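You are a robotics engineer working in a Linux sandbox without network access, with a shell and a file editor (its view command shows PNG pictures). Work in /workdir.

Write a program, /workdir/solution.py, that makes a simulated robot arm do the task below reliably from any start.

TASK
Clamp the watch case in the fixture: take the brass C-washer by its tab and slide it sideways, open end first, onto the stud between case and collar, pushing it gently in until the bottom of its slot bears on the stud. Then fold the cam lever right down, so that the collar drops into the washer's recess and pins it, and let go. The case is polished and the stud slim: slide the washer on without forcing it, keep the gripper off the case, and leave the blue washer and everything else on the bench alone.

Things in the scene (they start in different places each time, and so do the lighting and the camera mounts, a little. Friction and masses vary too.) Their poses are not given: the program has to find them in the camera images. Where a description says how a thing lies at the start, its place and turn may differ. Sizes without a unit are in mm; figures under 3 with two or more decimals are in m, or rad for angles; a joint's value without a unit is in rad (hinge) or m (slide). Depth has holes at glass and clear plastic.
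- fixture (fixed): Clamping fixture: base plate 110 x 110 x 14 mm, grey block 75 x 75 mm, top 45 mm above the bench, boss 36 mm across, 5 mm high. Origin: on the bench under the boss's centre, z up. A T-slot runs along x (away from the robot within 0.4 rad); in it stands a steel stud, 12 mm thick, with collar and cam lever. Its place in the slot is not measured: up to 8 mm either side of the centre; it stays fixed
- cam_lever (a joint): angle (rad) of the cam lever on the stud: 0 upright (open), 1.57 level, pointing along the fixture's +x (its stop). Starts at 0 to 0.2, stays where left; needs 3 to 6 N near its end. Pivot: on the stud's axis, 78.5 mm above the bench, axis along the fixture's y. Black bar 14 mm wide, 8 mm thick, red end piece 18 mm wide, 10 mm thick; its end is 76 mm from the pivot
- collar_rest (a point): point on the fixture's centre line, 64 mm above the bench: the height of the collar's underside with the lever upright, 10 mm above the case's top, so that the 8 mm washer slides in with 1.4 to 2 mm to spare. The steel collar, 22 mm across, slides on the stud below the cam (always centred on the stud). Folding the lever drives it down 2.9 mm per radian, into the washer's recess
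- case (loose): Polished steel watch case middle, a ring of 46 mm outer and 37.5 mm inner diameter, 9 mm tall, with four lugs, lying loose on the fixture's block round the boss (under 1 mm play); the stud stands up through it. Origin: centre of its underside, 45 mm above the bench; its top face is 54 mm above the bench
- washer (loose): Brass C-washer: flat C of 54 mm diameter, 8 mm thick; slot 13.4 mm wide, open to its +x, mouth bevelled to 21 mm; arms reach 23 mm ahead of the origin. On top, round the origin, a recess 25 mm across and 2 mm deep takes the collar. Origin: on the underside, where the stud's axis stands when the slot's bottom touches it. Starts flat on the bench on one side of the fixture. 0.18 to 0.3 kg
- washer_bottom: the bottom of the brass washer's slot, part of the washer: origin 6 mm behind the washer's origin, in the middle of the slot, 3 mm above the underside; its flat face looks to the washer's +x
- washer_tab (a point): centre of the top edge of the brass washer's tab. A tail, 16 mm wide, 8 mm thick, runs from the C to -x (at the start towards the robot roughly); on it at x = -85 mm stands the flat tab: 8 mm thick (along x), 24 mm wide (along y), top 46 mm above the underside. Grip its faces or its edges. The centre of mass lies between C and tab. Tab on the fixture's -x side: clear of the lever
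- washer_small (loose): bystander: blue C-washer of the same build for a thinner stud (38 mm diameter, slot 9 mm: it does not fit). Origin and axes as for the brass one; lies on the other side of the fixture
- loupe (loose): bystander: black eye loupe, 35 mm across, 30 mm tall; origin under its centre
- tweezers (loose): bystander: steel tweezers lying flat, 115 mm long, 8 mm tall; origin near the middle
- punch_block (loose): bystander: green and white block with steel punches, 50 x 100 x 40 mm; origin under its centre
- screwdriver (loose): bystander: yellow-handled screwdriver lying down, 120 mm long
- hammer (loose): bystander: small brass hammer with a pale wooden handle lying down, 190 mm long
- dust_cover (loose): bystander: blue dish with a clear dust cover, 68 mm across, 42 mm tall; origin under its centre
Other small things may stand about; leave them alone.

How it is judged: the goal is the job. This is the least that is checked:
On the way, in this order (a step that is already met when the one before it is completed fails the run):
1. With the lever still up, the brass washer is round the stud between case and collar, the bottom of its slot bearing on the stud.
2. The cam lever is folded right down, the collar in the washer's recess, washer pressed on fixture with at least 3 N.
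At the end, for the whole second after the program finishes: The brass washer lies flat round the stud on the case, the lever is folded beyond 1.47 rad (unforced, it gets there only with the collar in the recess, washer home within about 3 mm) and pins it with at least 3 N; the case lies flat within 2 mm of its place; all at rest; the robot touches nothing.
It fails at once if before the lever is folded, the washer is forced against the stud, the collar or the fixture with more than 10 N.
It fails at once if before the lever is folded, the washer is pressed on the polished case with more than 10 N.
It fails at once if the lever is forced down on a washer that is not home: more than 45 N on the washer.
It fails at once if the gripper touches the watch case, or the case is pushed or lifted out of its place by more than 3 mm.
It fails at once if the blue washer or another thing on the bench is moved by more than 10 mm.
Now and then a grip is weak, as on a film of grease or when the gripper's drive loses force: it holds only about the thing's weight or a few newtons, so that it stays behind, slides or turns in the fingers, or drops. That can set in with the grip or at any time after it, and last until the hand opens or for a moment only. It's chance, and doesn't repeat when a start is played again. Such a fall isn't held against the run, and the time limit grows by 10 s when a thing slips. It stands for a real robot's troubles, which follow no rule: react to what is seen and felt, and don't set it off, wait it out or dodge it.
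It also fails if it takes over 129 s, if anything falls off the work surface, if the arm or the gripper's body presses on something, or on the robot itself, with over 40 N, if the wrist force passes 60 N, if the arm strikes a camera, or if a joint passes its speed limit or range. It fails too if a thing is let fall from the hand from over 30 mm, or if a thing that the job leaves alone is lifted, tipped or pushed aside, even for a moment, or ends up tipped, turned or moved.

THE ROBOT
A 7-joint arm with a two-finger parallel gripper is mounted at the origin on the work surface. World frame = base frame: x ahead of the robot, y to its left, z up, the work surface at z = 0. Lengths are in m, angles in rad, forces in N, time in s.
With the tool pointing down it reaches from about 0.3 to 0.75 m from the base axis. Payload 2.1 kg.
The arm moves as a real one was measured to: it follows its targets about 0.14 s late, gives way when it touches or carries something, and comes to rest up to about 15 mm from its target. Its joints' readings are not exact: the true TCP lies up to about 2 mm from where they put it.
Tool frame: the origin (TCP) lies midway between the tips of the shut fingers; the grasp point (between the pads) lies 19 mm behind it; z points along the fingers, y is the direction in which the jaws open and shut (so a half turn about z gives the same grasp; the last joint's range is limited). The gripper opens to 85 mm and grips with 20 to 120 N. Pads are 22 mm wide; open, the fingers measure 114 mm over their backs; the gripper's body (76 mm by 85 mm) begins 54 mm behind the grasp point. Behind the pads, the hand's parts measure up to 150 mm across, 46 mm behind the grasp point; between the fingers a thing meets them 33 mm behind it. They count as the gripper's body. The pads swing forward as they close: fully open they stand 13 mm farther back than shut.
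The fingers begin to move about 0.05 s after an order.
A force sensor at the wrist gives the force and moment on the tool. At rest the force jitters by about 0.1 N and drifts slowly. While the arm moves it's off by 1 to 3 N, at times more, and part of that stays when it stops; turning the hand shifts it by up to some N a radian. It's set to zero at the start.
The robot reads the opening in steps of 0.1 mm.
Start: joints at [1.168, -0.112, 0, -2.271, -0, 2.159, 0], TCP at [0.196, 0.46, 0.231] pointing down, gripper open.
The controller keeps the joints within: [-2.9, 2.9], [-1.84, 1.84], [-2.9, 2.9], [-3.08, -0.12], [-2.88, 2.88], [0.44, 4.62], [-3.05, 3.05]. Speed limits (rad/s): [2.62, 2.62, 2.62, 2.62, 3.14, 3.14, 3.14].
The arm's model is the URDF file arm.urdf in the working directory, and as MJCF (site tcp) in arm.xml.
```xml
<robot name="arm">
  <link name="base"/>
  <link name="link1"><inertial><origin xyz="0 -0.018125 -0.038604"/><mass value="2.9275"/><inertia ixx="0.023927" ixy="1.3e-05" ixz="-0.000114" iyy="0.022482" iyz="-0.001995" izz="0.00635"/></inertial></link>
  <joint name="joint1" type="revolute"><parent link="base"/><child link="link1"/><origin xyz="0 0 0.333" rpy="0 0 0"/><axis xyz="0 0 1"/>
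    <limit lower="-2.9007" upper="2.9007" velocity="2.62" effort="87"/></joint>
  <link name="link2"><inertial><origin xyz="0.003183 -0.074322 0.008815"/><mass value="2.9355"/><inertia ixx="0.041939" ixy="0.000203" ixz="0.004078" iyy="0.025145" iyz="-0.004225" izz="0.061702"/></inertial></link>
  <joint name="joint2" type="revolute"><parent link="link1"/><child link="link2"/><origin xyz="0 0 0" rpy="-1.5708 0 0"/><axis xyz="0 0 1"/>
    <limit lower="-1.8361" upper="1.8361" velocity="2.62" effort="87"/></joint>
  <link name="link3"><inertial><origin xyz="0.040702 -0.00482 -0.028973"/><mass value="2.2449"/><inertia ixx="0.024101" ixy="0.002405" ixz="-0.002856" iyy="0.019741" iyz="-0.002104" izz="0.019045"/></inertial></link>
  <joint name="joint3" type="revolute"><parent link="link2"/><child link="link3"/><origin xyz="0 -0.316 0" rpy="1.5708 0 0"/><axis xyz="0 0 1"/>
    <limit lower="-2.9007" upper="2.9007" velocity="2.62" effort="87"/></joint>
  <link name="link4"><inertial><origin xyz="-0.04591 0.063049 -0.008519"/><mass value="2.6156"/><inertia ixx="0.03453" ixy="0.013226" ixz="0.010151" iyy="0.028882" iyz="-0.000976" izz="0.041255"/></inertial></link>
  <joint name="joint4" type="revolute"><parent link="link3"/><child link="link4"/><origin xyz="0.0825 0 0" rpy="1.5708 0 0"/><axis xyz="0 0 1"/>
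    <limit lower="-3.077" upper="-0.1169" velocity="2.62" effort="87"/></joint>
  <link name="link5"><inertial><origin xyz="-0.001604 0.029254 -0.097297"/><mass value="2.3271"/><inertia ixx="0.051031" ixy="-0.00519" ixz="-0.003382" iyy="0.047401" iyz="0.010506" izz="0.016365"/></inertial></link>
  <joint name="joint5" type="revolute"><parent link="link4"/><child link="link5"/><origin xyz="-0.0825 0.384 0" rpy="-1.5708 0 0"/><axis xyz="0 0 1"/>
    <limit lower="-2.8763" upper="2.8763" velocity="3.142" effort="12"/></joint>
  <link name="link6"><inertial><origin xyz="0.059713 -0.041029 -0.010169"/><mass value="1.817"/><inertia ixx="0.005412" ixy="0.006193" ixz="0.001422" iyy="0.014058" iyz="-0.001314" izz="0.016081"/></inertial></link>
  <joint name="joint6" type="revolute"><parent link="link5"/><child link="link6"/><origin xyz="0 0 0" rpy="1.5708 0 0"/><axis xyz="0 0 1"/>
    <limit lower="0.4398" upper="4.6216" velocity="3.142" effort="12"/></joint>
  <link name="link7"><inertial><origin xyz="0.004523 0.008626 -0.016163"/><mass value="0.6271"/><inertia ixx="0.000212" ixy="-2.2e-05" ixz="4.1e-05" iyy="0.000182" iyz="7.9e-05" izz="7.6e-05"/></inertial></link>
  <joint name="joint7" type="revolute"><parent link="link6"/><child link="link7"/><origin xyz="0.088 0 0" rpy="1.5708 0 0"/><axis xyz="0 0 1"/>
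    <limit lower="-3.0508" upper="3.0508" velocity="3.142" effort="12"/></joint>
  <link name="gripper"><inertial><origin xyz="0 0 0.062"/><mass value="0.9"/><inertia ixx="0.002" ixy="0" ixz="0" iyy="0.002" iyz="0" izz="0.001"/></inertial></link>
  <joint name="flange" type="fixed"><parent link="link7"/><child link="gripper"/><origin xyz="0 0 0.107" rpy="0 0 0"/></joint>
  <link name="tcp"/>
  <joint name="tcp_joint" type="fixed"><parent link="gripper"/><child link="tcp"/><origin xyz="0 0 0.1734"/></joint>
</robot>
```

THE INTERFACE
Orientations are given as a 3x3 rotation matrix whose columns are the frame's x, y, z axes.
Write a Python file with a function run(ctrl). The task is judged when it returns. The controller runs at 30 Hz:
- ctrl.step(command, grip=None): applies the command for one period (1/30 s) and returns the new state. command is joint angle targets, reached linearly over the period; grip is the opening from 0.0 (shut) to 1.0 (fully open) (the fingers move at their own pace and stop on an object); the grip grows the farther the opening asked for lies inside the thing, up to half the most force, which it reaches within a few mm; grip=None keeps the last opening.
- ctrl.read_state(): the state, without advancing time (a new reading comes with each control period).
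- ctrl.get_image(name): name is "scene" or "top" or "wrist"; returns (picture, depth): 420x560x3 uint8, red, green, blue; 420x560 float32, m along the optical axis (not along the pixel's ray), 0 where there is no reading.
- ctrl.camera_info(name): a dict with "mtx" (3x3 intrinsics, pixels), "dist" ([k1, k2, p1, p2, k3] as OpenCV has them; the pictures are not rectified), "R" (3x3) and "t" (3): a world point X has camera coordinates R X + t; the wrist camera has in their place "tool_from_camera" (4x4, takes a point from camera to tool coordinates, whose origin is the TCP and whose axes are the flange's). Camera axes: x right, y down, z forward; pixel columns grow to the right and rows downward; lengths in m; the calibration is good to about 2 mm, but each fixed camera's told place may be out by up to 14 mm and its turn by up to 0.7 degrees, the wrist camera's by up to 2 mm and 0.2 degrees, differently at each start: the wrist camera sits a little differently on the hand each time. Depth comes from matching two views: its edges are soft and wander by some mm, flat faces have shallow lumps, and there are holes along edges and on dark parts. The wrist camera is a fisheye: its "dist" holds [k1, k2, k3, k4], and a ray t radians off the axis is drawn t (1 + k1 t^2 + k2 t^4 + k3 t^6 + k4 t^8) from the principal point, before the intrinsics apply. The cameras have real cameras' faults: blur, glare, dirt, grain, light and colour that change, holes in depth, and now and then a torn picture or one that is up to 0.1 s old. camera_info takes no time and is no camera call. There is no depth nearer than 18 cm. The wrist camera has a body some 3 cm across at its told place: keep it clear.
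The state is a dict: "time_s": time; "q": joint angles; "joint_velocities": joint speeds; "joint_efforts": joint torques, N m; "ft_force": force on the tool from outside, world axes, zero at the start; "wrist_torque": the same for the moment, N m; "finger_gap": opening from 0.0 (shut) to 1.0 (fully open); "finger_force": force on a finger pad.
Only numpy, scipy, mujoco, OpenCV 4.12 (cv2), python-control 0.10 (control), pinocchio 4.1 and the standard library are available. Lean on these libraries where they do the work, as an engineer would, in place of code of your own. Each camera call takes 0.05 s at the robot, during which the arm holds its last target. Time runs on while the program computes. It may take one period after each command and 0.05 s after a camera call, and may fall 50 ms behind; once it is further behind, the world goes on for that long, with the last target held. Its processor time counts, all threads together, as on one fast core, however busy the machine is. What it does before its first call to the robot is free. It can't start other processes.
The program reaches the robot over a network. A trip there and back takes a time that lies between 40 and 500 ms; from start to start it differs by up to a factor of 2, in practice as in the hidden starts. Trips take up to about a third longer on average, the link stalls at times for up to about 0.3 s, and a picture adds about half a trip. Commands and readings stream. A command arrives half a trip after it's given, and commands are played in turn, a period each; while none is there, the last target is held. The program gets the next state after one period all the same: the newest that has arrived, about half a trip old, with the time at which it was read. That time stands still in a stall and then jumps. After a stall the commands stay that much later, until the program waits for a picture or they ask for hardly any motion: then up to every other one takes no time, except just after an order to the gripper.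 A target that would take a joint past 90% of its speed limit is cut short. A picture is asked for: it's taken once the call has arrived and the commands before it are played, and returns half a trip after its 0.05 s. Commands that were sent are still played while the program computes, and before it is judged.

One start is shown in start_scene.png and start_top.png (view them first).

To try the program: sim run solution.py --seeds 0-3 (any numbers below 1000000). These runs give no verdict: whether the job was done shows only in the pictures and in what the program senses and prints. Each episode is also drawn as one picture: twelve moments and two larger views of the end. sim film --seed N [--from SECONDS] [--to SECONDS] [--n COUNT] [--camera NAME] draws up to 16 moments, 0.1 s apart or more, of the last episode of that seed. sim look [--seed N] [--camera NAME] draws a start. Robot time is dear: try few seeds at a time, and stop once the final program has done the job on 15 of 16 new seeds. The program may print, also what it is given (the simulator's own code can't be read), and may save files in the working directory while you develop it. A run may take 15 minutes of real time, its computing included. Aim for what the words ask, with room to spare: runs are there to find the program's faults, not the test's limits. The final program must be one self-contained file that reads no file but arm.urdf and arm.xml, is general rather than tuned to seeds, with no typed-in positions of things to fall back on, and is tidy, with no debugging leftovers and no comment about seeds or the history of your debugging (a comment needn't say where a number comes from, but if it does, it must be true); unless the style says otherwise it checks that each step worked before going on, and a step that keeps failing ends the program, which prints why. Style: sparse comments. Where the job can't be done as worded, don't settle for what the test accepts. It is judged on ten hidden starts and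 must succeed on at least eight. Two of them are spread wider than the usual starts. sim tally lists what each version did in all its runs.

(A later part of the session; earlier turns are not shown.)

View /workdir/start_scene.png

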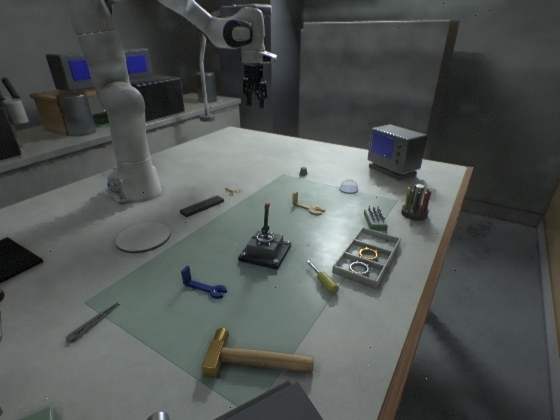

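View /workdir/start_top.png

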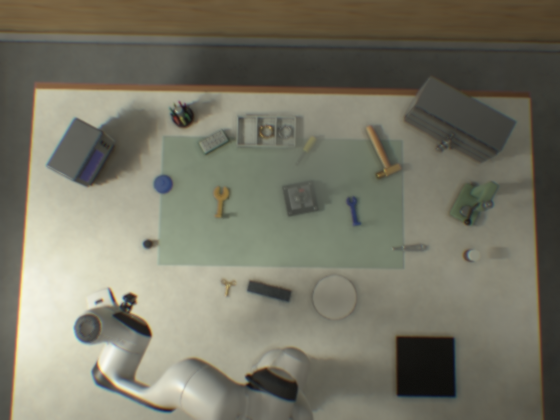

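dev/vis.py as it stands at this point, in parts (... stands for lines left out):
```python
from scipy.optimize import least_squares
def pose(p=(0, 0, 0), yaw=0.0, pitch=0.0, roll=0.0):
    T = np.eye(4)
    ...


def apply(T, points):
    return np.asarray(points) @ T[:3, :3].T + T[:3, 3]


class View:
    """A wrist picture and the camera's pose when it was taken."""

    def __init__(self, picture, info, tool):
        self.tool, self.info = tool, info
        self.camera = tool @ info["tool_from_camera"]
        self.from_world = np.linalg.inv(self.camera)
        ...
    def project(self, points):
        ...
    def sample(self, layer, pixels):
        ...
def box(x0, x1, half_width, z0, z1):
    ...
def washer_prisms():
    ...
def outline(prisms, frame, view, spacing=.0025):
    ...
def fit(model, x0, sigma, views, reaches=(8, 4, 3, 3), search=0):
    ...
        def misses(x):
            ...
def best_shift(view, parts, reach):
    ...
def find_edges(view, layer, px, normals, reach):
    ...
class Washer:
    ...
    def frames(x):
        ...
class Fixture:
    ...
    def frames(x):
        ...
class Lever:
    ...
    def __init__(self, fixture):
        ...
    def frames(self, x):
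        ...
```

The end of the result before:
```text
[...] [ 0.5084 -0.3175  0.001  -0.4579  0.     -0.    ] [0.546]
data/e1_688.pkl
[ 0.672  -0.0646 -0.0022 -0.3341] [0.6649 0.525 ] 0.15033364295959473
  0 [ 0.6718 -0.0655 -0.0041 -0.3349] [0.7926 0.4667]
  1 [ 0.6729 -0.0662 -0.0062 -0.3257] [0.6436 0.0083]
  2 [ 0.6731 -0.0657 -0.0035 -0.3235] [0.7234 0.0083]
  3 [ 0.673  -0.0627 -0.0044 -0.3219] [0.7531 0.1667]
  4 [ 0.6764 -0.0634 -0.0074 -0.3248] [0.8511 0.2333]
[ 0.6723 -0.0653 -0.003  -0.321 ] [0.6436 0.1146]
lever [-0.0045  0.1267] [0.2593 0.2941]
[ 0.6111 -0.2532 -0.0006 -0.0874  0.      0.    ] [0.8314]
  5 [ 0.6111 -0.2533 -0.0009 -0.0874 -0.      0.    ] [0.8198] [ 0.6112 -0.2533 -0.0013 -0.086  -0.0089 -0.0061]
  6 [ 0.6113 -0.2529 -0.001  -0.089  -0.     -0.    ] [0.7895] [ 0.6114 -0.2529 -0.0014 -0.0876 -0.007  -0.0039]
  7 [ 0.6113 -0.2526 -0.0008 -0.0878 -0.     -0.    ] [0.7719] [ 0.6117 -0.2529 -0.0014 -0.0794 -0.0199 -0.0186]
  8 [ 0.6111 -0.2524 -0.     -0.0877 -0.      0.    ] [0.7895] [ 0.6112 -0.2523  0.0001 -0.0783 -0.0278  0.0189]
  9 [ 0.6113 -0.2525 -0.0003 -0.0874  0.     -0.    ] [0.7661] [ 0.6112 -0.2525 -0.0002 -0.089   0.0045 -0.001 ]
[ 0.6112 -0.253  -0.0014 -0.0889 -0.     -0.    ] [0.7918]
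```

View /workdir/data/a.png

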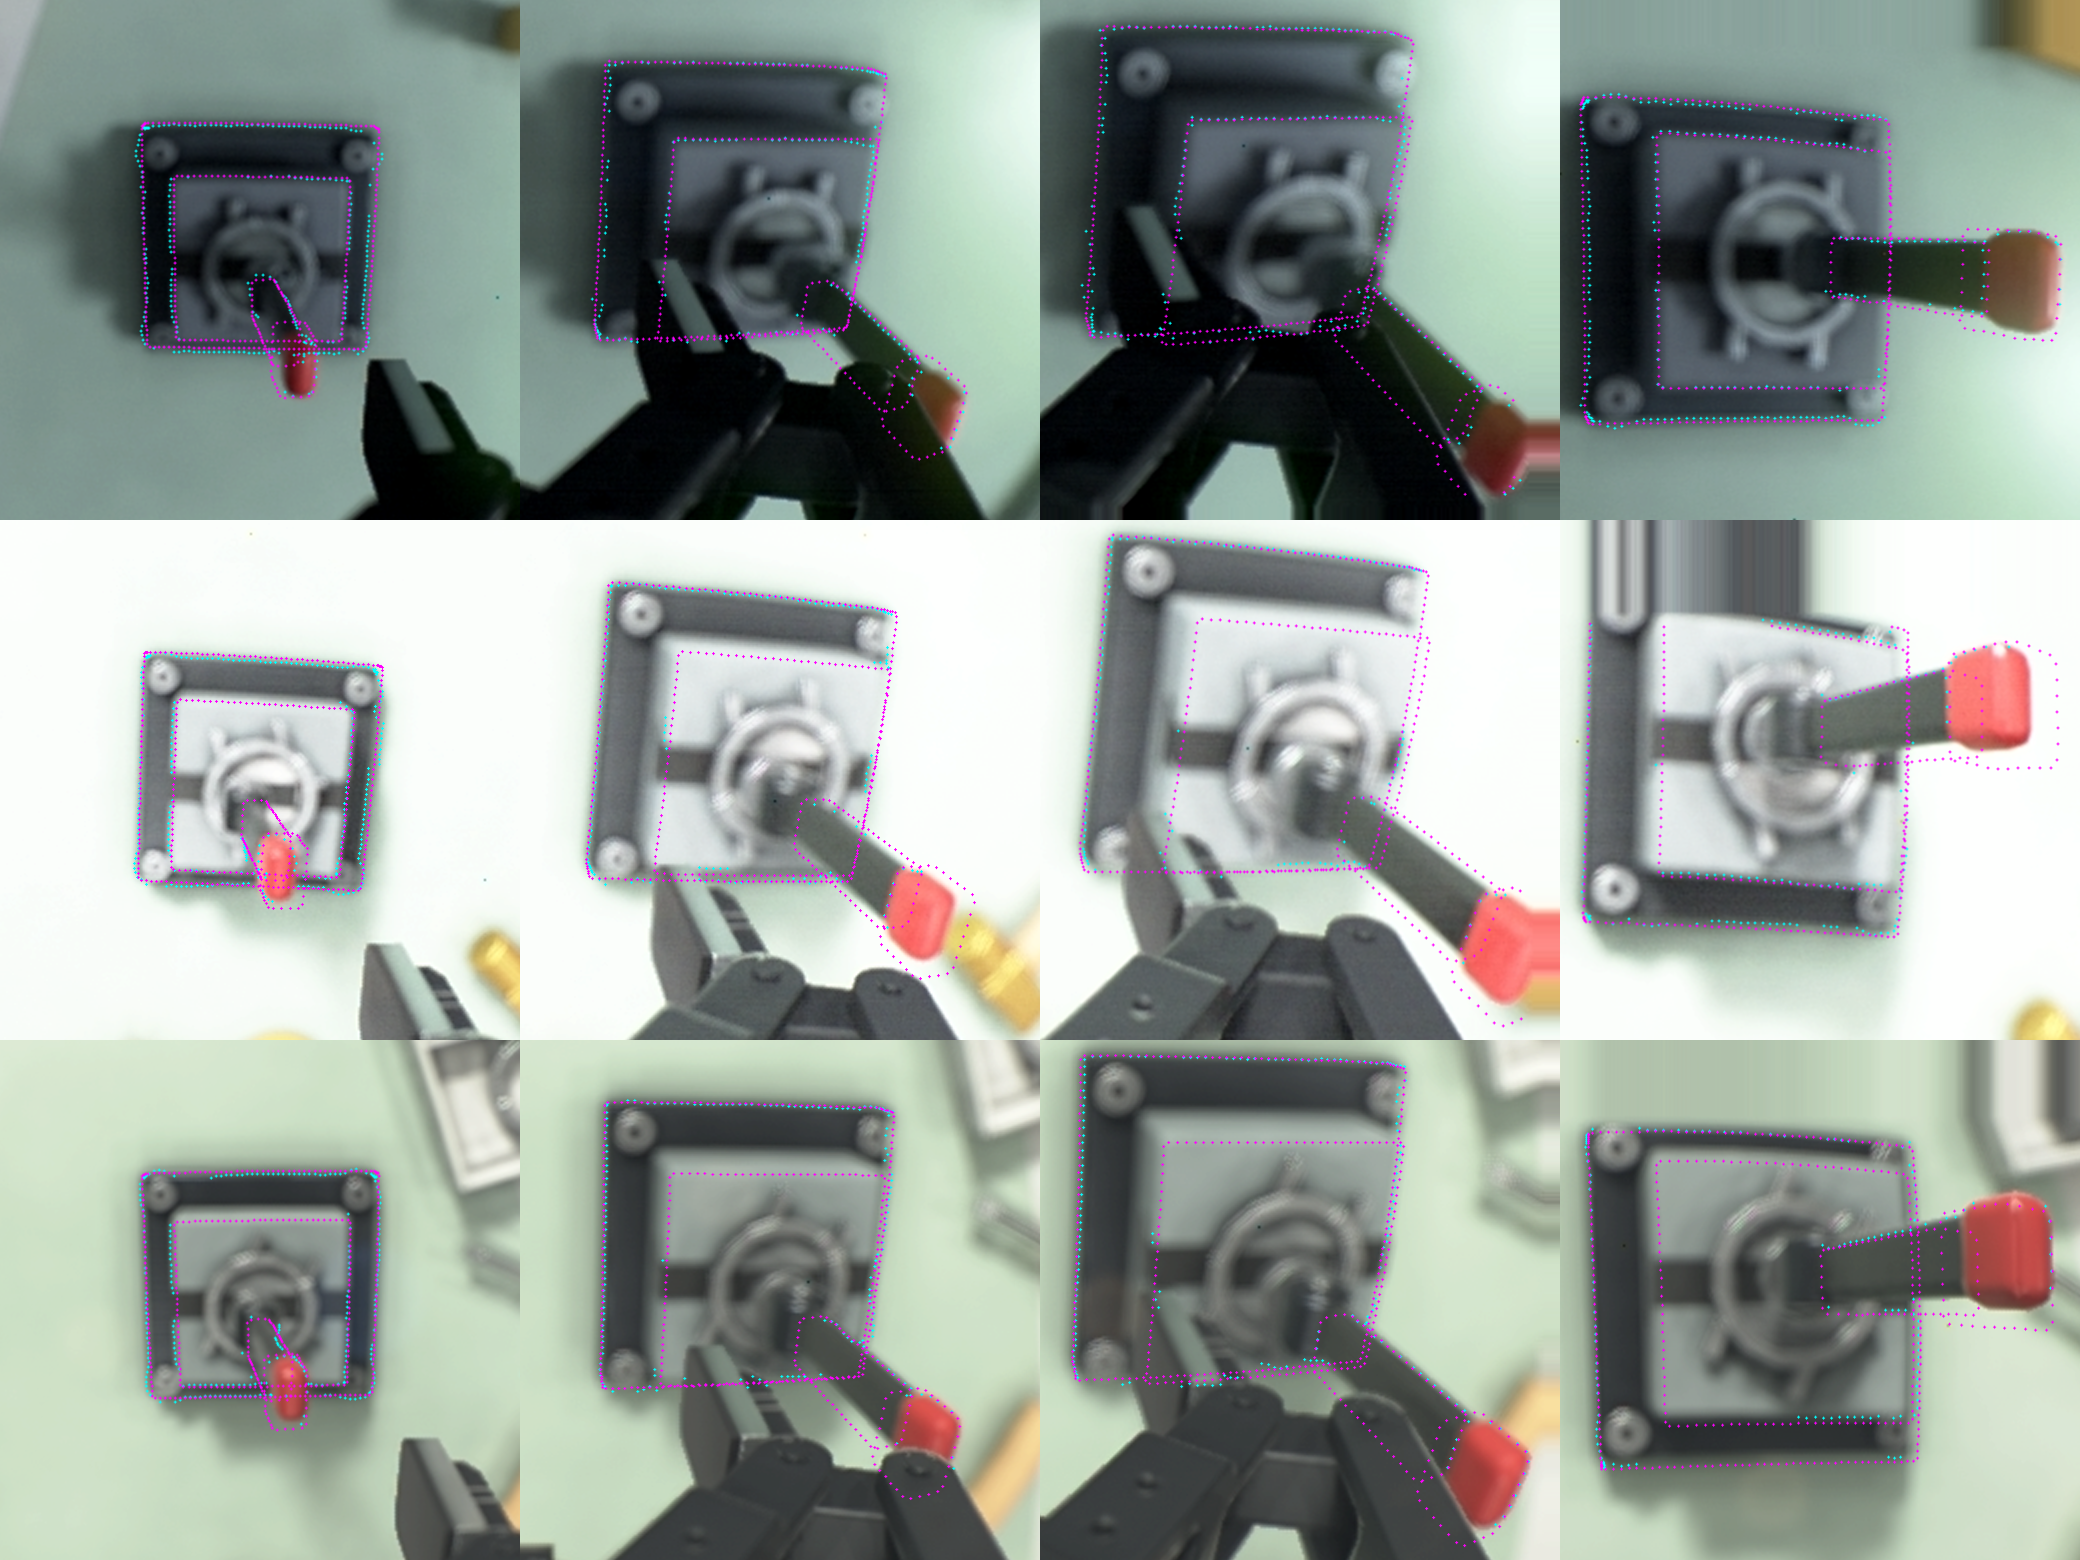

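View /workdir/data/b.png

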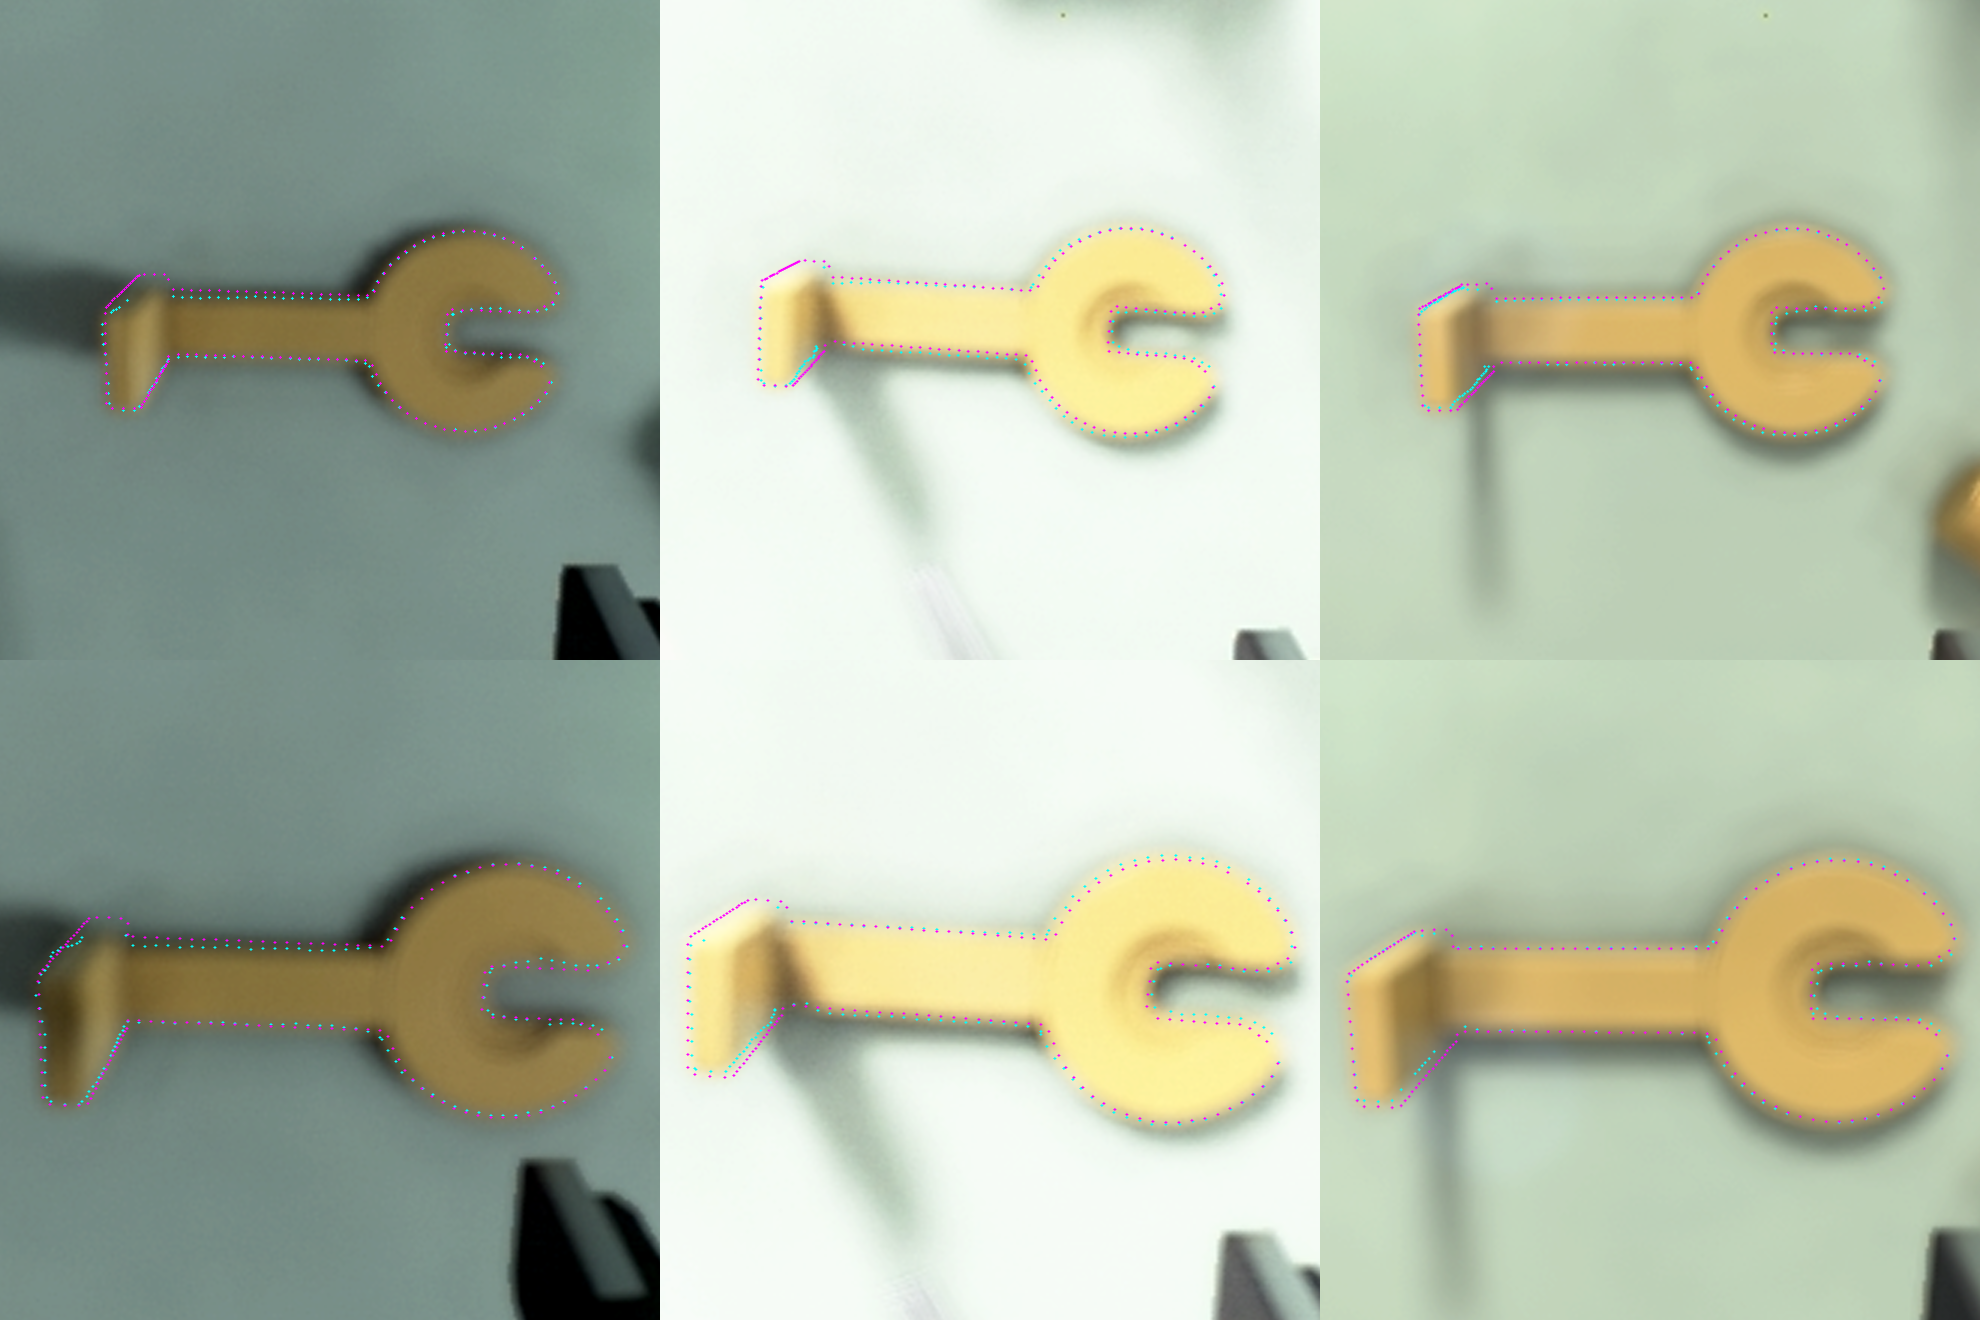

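```bash
cd /workdir; cat > solution.py <<'E'
"""Slide the brass C-washer onto the fixture's stud, then fold the cam lever down on it."""
from collections import deque

import cv2
import mujoco
import numpy as np
from scipy.optimize import least_squares
from scipy.spatial.transform import Rotation as Rot

DT = 1 / 30
FULL_GAP = .085
CASE_TOP = .054
PIVOT_HEIGHT = .0785
TAB_X, TAB_THICKNESS = -.085, .008
WASHER_WEIGHT = 2.4

# The arm acts as a joint spring plus a Cartesian spring at the flange, with dry friction in the joints.
JOINT_SPRING = np.diag([40., 30, 50, 25, 35, 25, 10])
JOINT_DAMPER = np.diag([4., 6, 5, 5, 3, 2, 1])
FLANGE_SPRING = np.diag([400., 400, 400, 15, 15, 15])
FLANGE_DAMPER = np.diag([37., 37, 37, 2, 2, 2])
FRICTION = np.array([.85, 1.42, .72, .82, .6, .5, .39])
TORQUE_BIAS = np.array([.05, -1.45, 0, .6, 0, .1, .07])


class Failed(Exception):
    """A step did not work."""


def pose(p=(0, 0, 0), yaw=0.0, pitch=0.0, roll=0.0):
    T = np.eye(4)
    T[:3, :3] = Rot.from_euler("ZYX", [yaw, pitch, roll]).as_matrix()
    T[:3, 3] = p
    return T


def apply(T, points):
    return np.asarray(points) @ T[:3, :3].T + T[:3, 3]


def between(A, B):
    return np.linalg.inv(A) @ B


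def angles(T):
    return Rot.from_matrix(T[:3, :3]).as_euler("ZYX")


def difference(A, B):
    return np.r_[B[:3, 3] - A[:3, 3], Rot.from_matrix(B[:3, :3] @ A[:3, :3].T).as_rotvec()]


def blend(A, B, u):
    step, T = u * difference(A, B), A.copy()
    T[:3, 3] += step[:3]
    T[:3, :3] = Rot.from_rotvec(step[3:]).as_matrix() @ A[:3, :3]
    return T


def raised(T, height):
    return pose((0, 0, height)) @ T


def smooth(seconds):
    u = np.linspace(0, 1, int(seconds / DT) + 2)[1:]
    return u ** 3 * (10 - 15 * u + 6 * u * u)


def steady(seconds):
    n = int(seconds / DT) + 2
    speed = np.minimum(np.minimum(np.arange(1, n + 1), np.arange(n, 0, -1)), 8)
    return np.cumsum(speed) / speed.sum()


# Fingers down, jaws along the part's x, camera on its +y side.
HAND = pose(yaw=-np.pi / 2, roll=np.pi)
GRIP = pose((TAB_X, 0, .015)) @ HAND


# ---------------------------------------------------------------- arm

class Arm:
    def __init__(self, ctrl):
        self.ctrl = ctrl
        self.model = mujoco.MjModel.from_xml_path("arm.xml")
        self.data = mujoco.MjData(self.model)
        self.state = ctrl.read_state()
        self.history = deque([self.state], maxlen=60)
        self.reference = self.state["q"].copy()
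        self.command = self.reference.copy()
        self.sliding = np.zeros(7)
        self.trim = np.zeros(7)
        self.load = 0.0
        self.opening = FULL_GAP

    def fk(self, q):
        self.data.qpos[:] = q
        mujoco.mj_kinematics(self.model, self.data)
        T = np.eye(4)
        T[:3, :3], T[:3, 3] = self.data.site_xmat[0].reshape(3, 3), self.data.site_xpos[0]
        return T

    def jacobian(self, q, point=(0, 0, 0)):
        point, J = apply(self.fk(q), point), np.zeros((6, 7))
        mujoco.mj_comPos(self.model, self.data)
        mujoco.mj_jac(self.model, self.data, J[:3], J[3:], point, self.model.nbody - 1)
        return J

    def ik(self, goal, q):
        q, free = q.copy(), [0, 1, 3, 4, 5, 6]
        for _ in range(60):
            error = difference(self.fk(q), goal)
            if np.abs(error).max() < 1e-6:
                return q
            J = self.jacobian(q)[:, free]
            dq = np.linalg.solve(J.T @ J + 1e-6 * np.eye(6), J.T @ error)
            q[free] += dq / max(1, np.abs(dq).max() / .3)
            q = np.clip(q, self.model.jnt_range[:, 0] + .06, self.model.jnt_range[:, 1] - .06)
        raise Failed(f"the arm cannot reach {goal[:3, 3].round(3)}")

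    def gains(self, q):
        J = self.jacobian(q, (0, 0, -.1734))
        return JOINT_SPRING + J.T @ FLANGE_SPRING @ J, JOINT_DAMPER + J.T @ FLANGE_DAMPER @ J

    @property
    def tool(self):
        return self.fk(self.state["q"])

    @property
    def gap(self):
        return self.state["finger_gap"] * FULL_GAP

    def force(self, count=6):
        return np.mean([s["ft_force"] for s in list(self.history)[-count:]], 0)

    def tick(self):
        self.state = self.ctrl.step(self.command, self.opening / FULL_GAP)
        self.history.append(self.state)

    def track(self, q, velocity=np.zeros(7), acceleration=np.zeros(7)):
        """Command the target at which the arm's springs supply the torque that the motion needs."""
        speed = np.abs(velocity).max()
        if speed > 1e-5:
            self.sliding += np.clip(np.tanh(velocity / (.02 * speed)) - self.sliding, -.5, .5)
        spring, damper = self.gains(q)
        inertial = np.zeros(7)
        mujoco.mj_crb(self.model, self.data)
        mujoco.mj_mulM(self.model, self.data, inertial, acceleration)
        torque = (TORQUE_BIAS + self.trim + FRICTION * self.sliding + damper @ velocity + inertial
                  + self.load * self.jacobian(q, (0, -.046, 0))[2])
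        self.reference, self.command = q, q + np.linalg.solve(spring, torque)
        self.tick()

    def follow(self, path, until=None):
        """Play a list of joint positions; True if `until` stopped it early."""
        path = np.vstack([self.reference, path, path[-1], path[-1]])
        velocity = np.gradient(path, DT, axis=0)
        acceleration = np.gradient(velocity, DT, axis=0)
        for sample in zip(path[1:], velocity[1:], acceleration[1:]):
            self.track(*sample)
            if until and until():
                self.track(self.reference)
                return True
        self.track(self.reference)
        return False

    def trace(self, poses, until=None):
        path = [self.reference]
        for T in poses:
            path.append(self.ik(T, path[-1]))
        return self.follow(path[1:], until)

    def line(self, goal, speed=.15, until=None, profile=smooth):
        start = self.fk(self.reference)
        step = difference(start, goal)
        seconds = .35 + max(np.linalg.norm(step[:3]) / speed, np.linalg.norm(step[3:]) / .7)
        return self.trace([blend(start, goal, u) for u in profile(seconds)], until)

    def swing(self, goal):
        step = self.ik(goal, self.reference) - self.reference
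        self.follow(self.reference + np.outer(smooth(.6 + np.abs(step).max() / .9), step))

    def wait(self, seconds):
        for _ in range(round(seconds / DT)):
            self.tick()

    def rest(self):
        self.wait(.4)
        for _ in range(45):
            earlier = [s for s in self.history if s["time_s"] < self.state["time_s"] - .12]
            if earlier and np.abs(earlier[-1]["q"] - self.state["q"]).max() < 3e-4:
                return
            self.tick()

    def settle(self, goal, tolerance=.001, tries=3):
        """In free air: learn the torque that is missing and close what is left of the way."""
        for attempt in range(tries + 1):
            self.rest()
            q = self.state["q"]
            missing = self.gains(q)[0] @ (self.reference - q)
            self.trim += np.clip(missing, -.6, .6) * (np.abs(self.sliding) > .7)
            error = difference(self.tool, goal)
            self.reference = q.copy()
            if attempt == tries or max(np.linalg.norm(error[:3]), .15 * np.linalg.norm(error[3:])) < tolerance:
                return
            self.line(goal, .03)

    def fingers(self, opening):
        self.opening = opening
        self.wait(.5)
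        for _ in range(45):
            earlier = [s for s in self.history if s["time_s"] < self.state["time_s"] - .15]
            if earlier and abs(earlier[-1]["finger_gap"] - self.state["finger_gap"]) < .002:
                return
            self.tick()

    def look(self):
        picture, _ = self.ctrl.get_image("wrist")
        self.tick()
        return View(picture, self.ctrl.camera_info("wrist"), self.tool, self.gap)

    def camera_at(self, frame, place, tilt=0.0):
        """The tool pose that puts the wrist camera at a place in a part's frame."""
        mount = self.ctrl.camera_info("wrist")["tool_from_camera"][:3, 3]
        return frame @ pose(place, roll=-tilt) @ HAND @ pose(-mount)


# ---------------------------------------------------------------- overhead camera

class Survey:
    """Rough places of things, from the overhead picture resampled on a grid on the bench."""
    CELL = .002
    XS, YS = np.arange(.15, .9, CELL), np.arange(-.62, .62, CELL)

    def __init__(self, ctrl):
        picture, depth = ctrl.get_image("top")
        self.info = ctrl.camera_info("top")
        v, u = np.indices(depth.shape)
        rays = np.dstack([u, v, np.ones_like(u)]) @ np.linalg.inv(self.info["mtx"]).T
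        cloud = (rays * depth[..., None] - self.info["t"]) @ self.info["R"]
        near = (depth > 0) & (abs(cloud[..., 0] - .5) < .3) & (abs(cloud[..., 1]) < .5)
        basis = np.dstack([cloud[..., :2], np.ones_like(depth)])
        height = cloud[..., 2] - np.median(cloud[near, 2])
        for band in (.025, .012, .012):
            bench = near & (abs(height) < band)
            self.plane = np.linalg.lstsq(basis[bench], cloud[bench, 2], rcond=None)[0]
            height = cloud[..., 2] - basis @ self.plane
        valid = np.float32(depth > 0)
        height = cv2.GaussianBlur(np.float32(np.clip(height, -.02, .08)) * valid, (0, 0), 1)
        self.height = self.resample(height / np.maximum(cv2.GaussianBlur(valid, (0, 0), 1), .05), .04)
        colour = np.float32(picture) + 4
        self.brass = self.resample((colour[..., 0] - colour[..., 2]) / colour.sum(-1), .008)

    def resample(self, image, height):
        x, y = np.meshgrid(self.XS, self.YS, indexing="ij")
        z = self.plane[0] * x + self.plane[1] * y + self.plane[2] + height
        px = (np.dstack([x, y, z]) @ self.info["R"].T + self.info["t"]) @ self.info["mtx"].T
        return cv2.remap(image, np.float32(px[..., :2] / px[..., 2:]), None, cv2.INTER_LINEAR)

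    def match(self, image, shape, half, yaws, score):
        n = int(half / self.CELL)
        a, b = np.mgrid[-n:n + 1, -n:n + 1] * self.CELL
        found = []
        for yaw in yaws:
            c, s = np.cos(yaw), np.sin(yaw)
            scores = score(image, cv2.GaussianBlur(np.float32(shape(a * c + b * s, b * c - a * s)), (0, 0), 1.8))
            i, j = np.unravel_index(scores.argmax(), scores.shape)
            found.append((scores[i, j], self.XS[i + n], self.YS[j + n], yaw))
        best, x, y, yaw = max(found)
        return pose((x, y, 0), yaw), best

    def fixture(self):
        def shape(x, y):
            r = np.maximum(abs(x), abs(y))
            return (r < .055) * .014 + (r < .0375) * .031 + (r < .015) * .03

        return self.match(self.height, shape, .09, np.arange(-7, 8) * .1,
                          lambda image, t: 1 - cv2.matchTemplate(image, t, cv2.TM_SQDIFF) / np.sum(t * t))

    def washer(self):
        def shape(x, y):
            x = x - .03
            c = (np.hypot(x, y) < .027) & (x < .023) & ~((x > -.006) & (abs(y) < .0067))
            return c | ((abs(x + .05) < .039) & (abs(y) < .008)) | ((abs(x - TAB_X) < .004) & (abs(y) < .012))

        middle, score = self.match(self.brass, shape, .076, np.arange(-16, 17) * .12,
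                                   lambda image, t: cv2.matchTemplate(image, t, cv2.TM_CCOEFF_NORMED))
        return middle @ pose((.03, 0, 0)), score


# ---------------------------------------------------------------- wrist camera

class View:
    """A wrist picture and the camera's pose when it was taken."""

    def __init__(self, picture, info, tool, gap):
        self.info, self.tool, self.gap = info, tool, gap
        self.camera = tool @ info["tool_from_camera"]
        self.from_world = np.linalg.inv(self.camera)
        r, g, b = cv2.split(cv2.GaussianBlur(np.float32(cv2.medianBlur(picture, 3)), (0, 0), .8))
        grey = (r + g + b) / 3
        level = float(np.median(grey[::4, ::4])) + 10
        light = np.sqrt(grey / level)
        self.layers = {"light": light, "dark": -light, "brass": (r - b) / level, "red": (r - g) / level}

    def project(self, points):
        local = apply(self.from_world, points)
        rays = (local[:, :2] / local[:, 2:])[None]
        return cv2.fisheye.distortPoints(rays, self.info["mtx"], self.info["dist"])[0]

    def sample(self, layer, pixels):
        return cv2.remap(self.layers[layer], np.float32(pixels), None, cv2.INTER_LINEAR,
                         borderMode=cv2.BORDER_REPLICATE)

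    def behind_hand(self, points):
        eye = self.info["tool_from_camera"][:3, 3]
        rays = apply(np.linalg.inv(self.tool), points) - eye
        _, y, z = (eye + rays * ((-.014 - eye[0]) / np.maximum(rays[:, :1], 1e-6))).T
        return (z < -.045) | ((z < .004) & (abs(abs(y) - self.gap / 2 - .007) < .013))


def box(x0, x1, half_width, z0, z1):
    return np.array([[x0, -half_width], [x1, -half_width], [x1, half_width], [x0, half_width]]), z0, z1


def washer_prisms():
    arc = np.linspace(np.arccos(23 / 27), np.pi - np.arcsin(8 / 27), 12)
    left = np.vstack([[[-.006, .0067], [.017, .0067], [.023, .0105]],
                      .027 * np.c_[np.cos(arc), np.sin(arc)], [[-.089, .008]]])
    return [(np.vstack([left, left[::-1] * [1, -1]]), 0, .008), box(-.089, -.081, .012, .008, .046)]


def outline(prisms, frame, view, spacing=.0025):
    """Visible points of the prisms' silhouette: in their own frame, as pixels, and their outward picture normals."""
    eye = apply(np.linalg.inv(frame), view.camera[:3, 3])
    cover = np.zeros(view.layers["light"].shape, np.uint8)
    points, outward, along = [], [], []
    for polygon, z0, z1 in prisms:
        n = len(polygon)
        low, high = np.c_[polygon, np.full(n, z0)], np.c_[polygon, np.full(n, z1)]
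        sides = np.roll(low, -1, 0) - low
        normals = np.cross(sides, [0, 0, 1]) / np.linalg.norm(sides, axis=1)[:, None]
        facing = np.sum(normals * (eye - low), 1) > 0
        px = np.int32(view.project(apply(frame, np.vstack([low, high]))).round())
        cv2.fillPoly(cover, [px[n:]], 1)
        for i in range(n):
            j = (i + 1) % n
            cv2.fillPoly(cover, [px[[i, j, n + j, n + i]]], 1)
            lines = [((low if facing[i] else high)[i], sides[i], normals[i])]
            if facing[i] != facing[j] and z1 - z0 > .015:
                lines.append((low[j], high[j] - low[j], normals[i] + normals[j]))
            for start, side, normal in lines:
                count = max(1, round(np.linalg.norm(side) / spacing))
                points.append(start + np.outer((np.arange(count) + .5) / count, side))
                along.append(np.tile(side / np.linalg.norm(side), (count, 1)))
                outward.append(np.tile(normal, (count, 1)))
    points, along, outward = map(np.vstack, (points, along, outward))
    px, ahead, out = np.split(view.project(apply(frame, np.vstack(
        [points, points + 1e-4 * along, points + 1e-4 * outward]))), 3)
    normals = (ahead - px)[:, ::-1] * [1, -1]
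    normals *= (np.sign(np.sum(normals * (out - px), 1)) / np.linalg.norm(normals, axis=1))[:, None]
    u, v = np.int32((px + 3 * normals).round()).T
    keep = (u > 4) & (v > 4) & (u < cover.shape[1] - 5) & (v < cover.shape[0] - 5)
    keep[keep] = cover[v[keep], u[keep]] == 0
    keep &= ~view.behind_hand(apply(frame, points))
    return points[keep], px[keep], normals[keep]


def best_shift(view, parts, reach):
    shifts = np.mgrid[-reach:reach + 1:2, -reach:reach + 1:2].reshape(2, -1).T
    score = 0
    for _, layer, _, px, normals in parts:
        spots = px[None] + shifts[:, None]
        drop = view.sample(layer, spots - 3 * normals) - view.sample(layer, spots + 3 * normals)
        score = score + np.tanh(drop / .15).sum(1)
    return shifts[np.argmax(score)]


def find_edges(view, layer, px, normals, reach):
    steps = np.arange(-reach - 2, reach + 2.1, .5)
    profile = view.sample(layer, px[:, None] + steps[:, None] * normals[:, None])
    drop = profile[:, :-6] - profile[:, 6:]
    peak = np.argmax(drop, 1)
    i = np.clip(peak, 1, drop.shape[1] - 2)
    a, b, c = (drop[np.arange(len(i)), i + k] for k in (-1, 0, 1))
    offset = steps[i + 3] + .5 * np.clip((c - a) / np.maximum(2 * (2 * b - a - c), 1e-6), -1, 1)
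    return px + offset[:, None] * normals, normals, np.clip((b - .015) / .06, 0, 1) * (peak == i)


def fit(model, sigma, views, search=0, reaches=(8, 5, 3, 3)):
    """Fit a model's outline to picture edges. Its parameters start at zero, with spreads `sigma`.
    Returns them and the share of the outline that lies on an edge."""
    sigma = np.array(sigma, float)
    z = np.zeros(len(sigma))
    for reach in (0,) * bool(search) + reaches:
        matches = []
        for view in views:
            parts = [(k, layer, *outline(prisms, frame, view)) for k, (prisms, layer, frame)
                     in enumerate(zip(model.prisms, model.layers, model.frames(sigma * z)))]
            parts = [part for part in parts if len(part[2])]
            shift = best_shift(view, parts, search) if parts and not reach else 0
            for k, layer, points, px, normals in parts:
                edges = find_edges(view, layer, px, normals, reach) if reach else (px + shift, normals, np.ones(len(px)))
                matches.append((view, k, points, *edges))
        if sum(len(match[2]) for match in matches) < 20:
            return sigma * z, 0.0

        def misses(z):
            frames = model.frames(sigma * z)
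            return np.concatenate([np.sum((view.project(apply(frames[k], points)) - px) * normals, 1)
                                   for view, k, points, px, normals, _ in matches])

        weights = np.concatenate([match[-1] for match in matches])
        for _ in range(2):
            robust = np.sqrt(weights / (1 + (misses(z) / (reach / 3 or 100)) ** 2))
            z = least_squares(lambda z: np.r_[robust * misses(z) / 2, z], z, method="lm", max_nfev=2).x
    return sigma * z, np.mean((abs(misses(z)) < 2) & (weights > .25))


class Washer:
    """Parameters: shift, yaw, pitch and roll about the tab."""
    prisms, layers = [washer_prisms()], ["brass"]

    def __init__(self, guess):
        self.tab = guess @ pose((TAB_X, 0, .03))

    def frames(self, x):
        return [self.tab @ pose(x[:3], *x[3:]) @ pose((-TAB_X, 0, -.03))]


class Fixture:
    """Parameters: shift and yaw."""
    prisms = [[box(-.055, .055, .055, 0, .014)], [box(-.0375, .0375, .0375, .045, .045)]]
    layers = ["dark", "light"]

    def __init__(self, guess):
        self.guess = guess

    def frames(self, x):
        return [self.guess @ pose(x[:3], x[3])] * 2


class Lever:
    """Parameters: shift of the pivot and change of angle."""
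    prisms = [[box(-.004, .004, .007, .012, .066)], [box(-.005, .005, .009, .060, .076)]]
    layers = ["dark", "red"]

    def __init__(self, stud, angle):
        self.pivot, self.angle = stud @ pose((0, 0, PIVOT_HEIGHT)), angle

    def frames(self, x):
        return [self.pivot @ pose(x[:3], pitch=self.angle + x[3])] * 2


def locate(kind, guess, sigma, views, search=0):
    model = kind(guess)
    x, share = fit(model, sigma, views, search)
    return model.frames(x)[0], share


# ---------------------------------------------------------------- the job
E
cp solution.py dev/base.py
cat > dev/job1.py <<'E'
def P(n,T,*a): print('%5.1f'%ARM.state['time_s'],n,(T[:3,3]*1000).round(1),angles(T).round(3),*a)
def run(ctrl):
    global ARM
    arm=ARM=Arm(ctrl); sv=Survey(ctrl); F,s=sv.fixture(); W,s2=sv.washer(); P('F',F,s);P('W',W,s2)
    arm.swing(arm.camera_at(F,(0,.02,.36))); arm.rest(); v=arm.look()
    F,s=locate(Fixture,F,[.03,.03,.002,.1],[v],50); P('F',F,s)
    arm.line(arm.camera_at(F,(0,.18,.28),.5)); arm.rest(); v1=arm.look()
    x,s=fit(Lever(F,.1),[.008,.003,.003,.1],[v1],16); print('lever',x,s)
    P('Fside',*locate(Fixture,F,[.003,.003,.003,.02],[v1]))
    arm.line(arm.camera_at(F,(0,0,.335))); arm.rest(); v2=arm.look()
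    F,s=locate(Fixture,F,[.003,.003,.002,.02],[v2]); P('F',F,s)
    x,s=fit(Lever(F,.1),[.008,.003,.003,.1],[v1],16); print('lever',x,s); d=x[0]; a0=.1+x[3]
    arm.opening=.04
    arm.line(arm.camera_at(W,(-.04,.02,.33)),.2); arm.line(arm.camera_at(W,(-.04,.02,.25))); arm.rest(); v=arm.look()
    W,s=locate(Washer,W,[.03,.03,.002,.1,0,0],[v],60); P('W',W,s)
    arm.line(raised(W@GRIP,.05)); arm.settle(raised(W@GRIP,.05),.002); v2=arm.look()
    W,s=locate(Washer,W,[.003,.003,.002,.03,0,0],[v,v2]); P('W',W,s); zb=W[2,3]; W[2,3]=0
    arm.line(W@GRIP,.05); arm.settle(W@GRIP); P('griperr',between(W,arm.tool@np.linalg.inv(GRIP)))
    def inhand(n):
        v=arm.look(); N=v.tool@np.linalg.inv(GRIP)
        H,s=locate(Washer,N,[.002,.003,.002,.01,.01,.01],[v]); P(n,between(N,H),s,arm.gap,arm.state['finger_force'],arm.force()); return between(v.tool,H)
    inhand('open'); arm.fingers(0); inhand('closed')
    arm.load=WASHER_WEIGHT; G=raised(arm.tool,.012); arm.line(G,.03); arm.rest(); H=inhand('lifted')
    Hi=np.linalg.inv(GRIP)
    arm.line(raised(G,.05),.1)
    S=F@pose((d,0,0)); side=np.sign(between(F,W)[1,3]); at=lambda x,y,z,p=-.01:S@pose((x,y,z),pitch=p)@np.linalg.inv(H)
    arm.line(at(-.075,side*.09,.065)); arm.line(at(-.06,0,.063)); arm.settle(at(-.06,0,.063),.002); H=inhand('before')
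    x0=-.034
    arm.line(at(x0,0,.059),.03); arm.settle(at(x0,0,.059)); inhand('over')
    wp=lambda: between(S,arm.tool@H)
    P('w',wp(),arm.force()); f0=arm.force()
    arm.line(at(x0,0,.048),.004,lambda: (arm.force(3)-f0)[2]>1.5,steady); arm.rest(); P('touch',wp(),arm.force()-f0); inhand('touch')
    z=wp()[2,3]; arm.reference=arm.state['q'].copy()
    push=lambda: -(arm.force(3)-f0)@S[:3,0]>3.5
    r=arm.line(at(-.018,0,z-.001),.007,push,steady); P('under',wp(),r,arm.force()-f0)
    if not r: r=arm.line(at(.012,0,z+.0005),.006,push,steady)
    arm.rest(); P('home',wp(),r,arm.force()-f0); inhand('home')
    home=wp()
    for o in np.linspace(.005,.024,60): arm.opening=o; arm.tick()
    arm.load=0; arm.reference=arm.state['q'].copy(); arm.track(arm.reference); arm.fingers(.036); v=arm.look()
    Wf,s=locate(Washer,S@home@pose((0,0,.002),pitch=-.1),[.005,.003,.005,.03,.1,.02],[v]); P('released',between(S,Wf),s)
    arm.line(raised(arm.tool,.065),.06); arm.rest(); v=arm.look()
    Wf,s=locate(Washer,Wf,[.005,.003,.005,.03,.1,.02],[v]); P('released',between(S,Wf),s)
    if abs(home[0,3])>.005: return
    arm.fingers(0)
    def lev(a,extra=0,r=.065):
        n=np.array([np.cos(a),0,-np.sin(a)]); u=np.array([np.sin(a),0,np.cos(a)])
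        return S@pose(np.array([0,0,PIVOT_HEIGHT])+r*u-(.005+.007*np.cos(a)-extra)*n,pitch=-.2)@HAND
    arm.line(lev(0,-.012)); arm.settle(lev(0,-.012),.002); f0=arm.force()
    arm.line(lev(0),.03)
    arm.trace([lev(a*np.pi/2) for a in steady(4)]); P('arc',between(S,arm.tool),arm.force()-f0)
    arm.line(lev(np.pi/2,.025),.015,lambda:(arm.force(3)-f0)[2]>11,steady); arm.rest(); P('down',between(S,arm.tool),arm.force()-f0); arm.look()
    arm.line(lev(np.pi/2,-.05),.06); arm.opening=FULL_GAP; arm.line(arm.camera_at(S,(0,.15,.28),.3)); arm.rest(); v=arm.look()
    print('lever',*fit(Lever(S,1.57),[.002,.002,.002,.1],[v]))
    Wf,s=locate(Washer,S@pose((0,0,.054)),[.005,.003,.005,.03,.1,.02],[v]); P('end',between(S,Wf),s)
E
cat > dev/rec.py <<'E'

import pickle as _pk
_run=run
_LOG=[];_VIEWS=[];_FITS=[];_TOP=[]
_tick=Arm.tick
def _t(self):
    _tick(self); _LOG.append((self.command,self.reference,self.opening,self.trim.copy(),self.state))
Arm.tick=_t
_vi=View.__init__
def _v(self,*a):
    _vi(self,*a); self.idx=len(_VIEWS); _VIEWS.append((a,len(_LOG)))
View.__init__=_v
_fit=fit
def fit(model,sigma,views,*a,**k):
    x,s=_fit(model,sigma,views,*a,**k); _FITS.append((type(model).__name__,model.frames(x),[v.idx for v in views],s,model.frames(0*x))); return x,s
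class _C:
    def __init__(s,c): s.c=c
    def __getattr__(s,n): return getattr(s.c,n)
    def get_image(s,n):
        r=s.c.get_image(n)
        if n!='wrist': _TOP.append((r,s.c.camera_info(n)))
        return r
def run(ctrl):
    np.set_printoptions(precision=4,suppress=True,linewidth=170)
    try: _run(_C(ctrl))
    finally:
        n='data/r_%05d.pkl'%(abs(_TOP[0][1]['t']).sum()*1e7%1e5); print(n)
        _pk.dump(dict(log=_LOG,views=_VIEWS,fits=_FITS,top=_TOP),open(n,'wb'))
E
cat dev/base.py dev/job1.py dev/rec.py > dev/try.py; sim run dev/try.py --seeds 0
```

```text
seed 0: ran (55.31 s, 0.61 s of it while the program computed)
  peaks (forces smoothed over 0.04 s; joint_speed as a share of its limit): {'wrist_N': 16.29, 'joint_speed': 0.44}
  printed:
      0.0 F [ 554. -144.    0.] [-0.4  0.   0. ] 0.94286656
      0.0 W [ 510.6 -311.9    0. ] [-0.48  0.    0.  ] 0.9801157
      4.0 F [ 548.  -148.2   -1.5] [-0.389  0.     0.   ] 0.8378378378378378
    lever [-0.0039  0.0001 -0.0024 -0.029 ] 0.5833333333333334
      6.0 Fside [ 548.2 -150.6   -3.8] [-0.39  0.    0.  ] 0.5878378378378378
      8.1 F [ 548.2 -147.8   -2.5] [-0.387  0.     0.   ] 0.8141891891891891
    lever [-0.0041 -0.0005 -0.0016 -0.0294] 0.59375
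     11.1 W [ 507.7 -317.7    1.4] [-0.458  0.     0.   ] 0.6987951807228916
     12.9 W [ 507.9 -317.5    0.8] [-0.462  0.     0.   ] 0.7563291139240507
     15.7 griperr [-0. -0.  0.] [-0.001  0.    -0.   ]
     16.1 open [-0.1  0.7 -1.5] [0.007 0.007 0.003] 0.7653061224489796 0.03996990632318501 0.0 [-1.0533 -4.3429 -0.005 ]
     17.2 closed [ 0.3 -0.   1. ] [ 0.    -0.     0.003] 0.8051948051948052 0.007005035128805621 59.56889748573303 [-1.4706 -3.8076  0.1208]
     18.9 lifted [-0.8  0.6  0.7] [-0.001 -0.001  0.001] 0.5394736842105263 0.007005035128805621 59.19491171836853 [-0.8299 -4.0809 -2.2524]
     23.1 before [2.  1.4 0.7] [-0.    -0.004  0.001] 0.6190476190476191 0.007005035128805621 59.09187197685242 [-0.6947 -3.9465 -2.0643]
     25.1 over [0.6 1.9 1. ] [ 0.005 -0.002  0.   ] 0.5121951219512195 0.007005035128805621 59.090536236763 [-0.855  -4.1266 -1.9096]
     25.1 w [-34.1   0.6  58.9] [-0.002 -0.009  0.004] [-0.855  -4.1266 -1.9096]
     27.4 touch [-31.5   0.9  56.9] [-0.003 -0.018  0.005] [-0.402   0.1842  1.9127]
     27.8 touch [0.4 1.9 1.4] [ 0.003 -0.003  0.   ] 0.5 0.007005035128805621 59.38490867614746 [-1.2046 -3.9298 -0.0122]
     30.1 under [-20.3   2.2  57.3] [ 0.004 -0.013  0.004] False [-0.1009  0.756   0.8161]
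     35.1 home [-2.5  2.3 57.4] [0.003 0.003 0.001] True [-3.827   2.6135  2.8023]
     35.5 home [-0.   2.   1.9] [ 0.009 -0.001 -0.   ] 0.475 0.007005035128805621 59.53319191932678 [-4.6251 -1.5335  0.8341]
     38.5 released [-4.4  2.9 59.3] [ 0.008 -0.102 -0.001] 0.42857142857142855
     40.9 released [-4.2  2.1 61.7] [ 0.004 -0.138 -0.016] 0.4303030303030303
     48.0 arc [59.2 -0.  89.5] [-1.571 -0.003 -2.951] [-3.08    1.1947  3.2622]
     49.8 down [59.8  0.1 84.5] [-1.571 -0.002 -2.95 ] [-9.0292  2.5528 13.6163]
    lever [ 0.0001  0.0001 -0.0005 -0.1064] 0.3333333333333333
     53.8 end [-5.2 -3.1 48.2] [-0.02   0.09  -0.002] 0.47770700636942676
    data/r_14504.pkl
seed 0 drawn, picture: /workdir/pics/film_8_0.png
1 run
```

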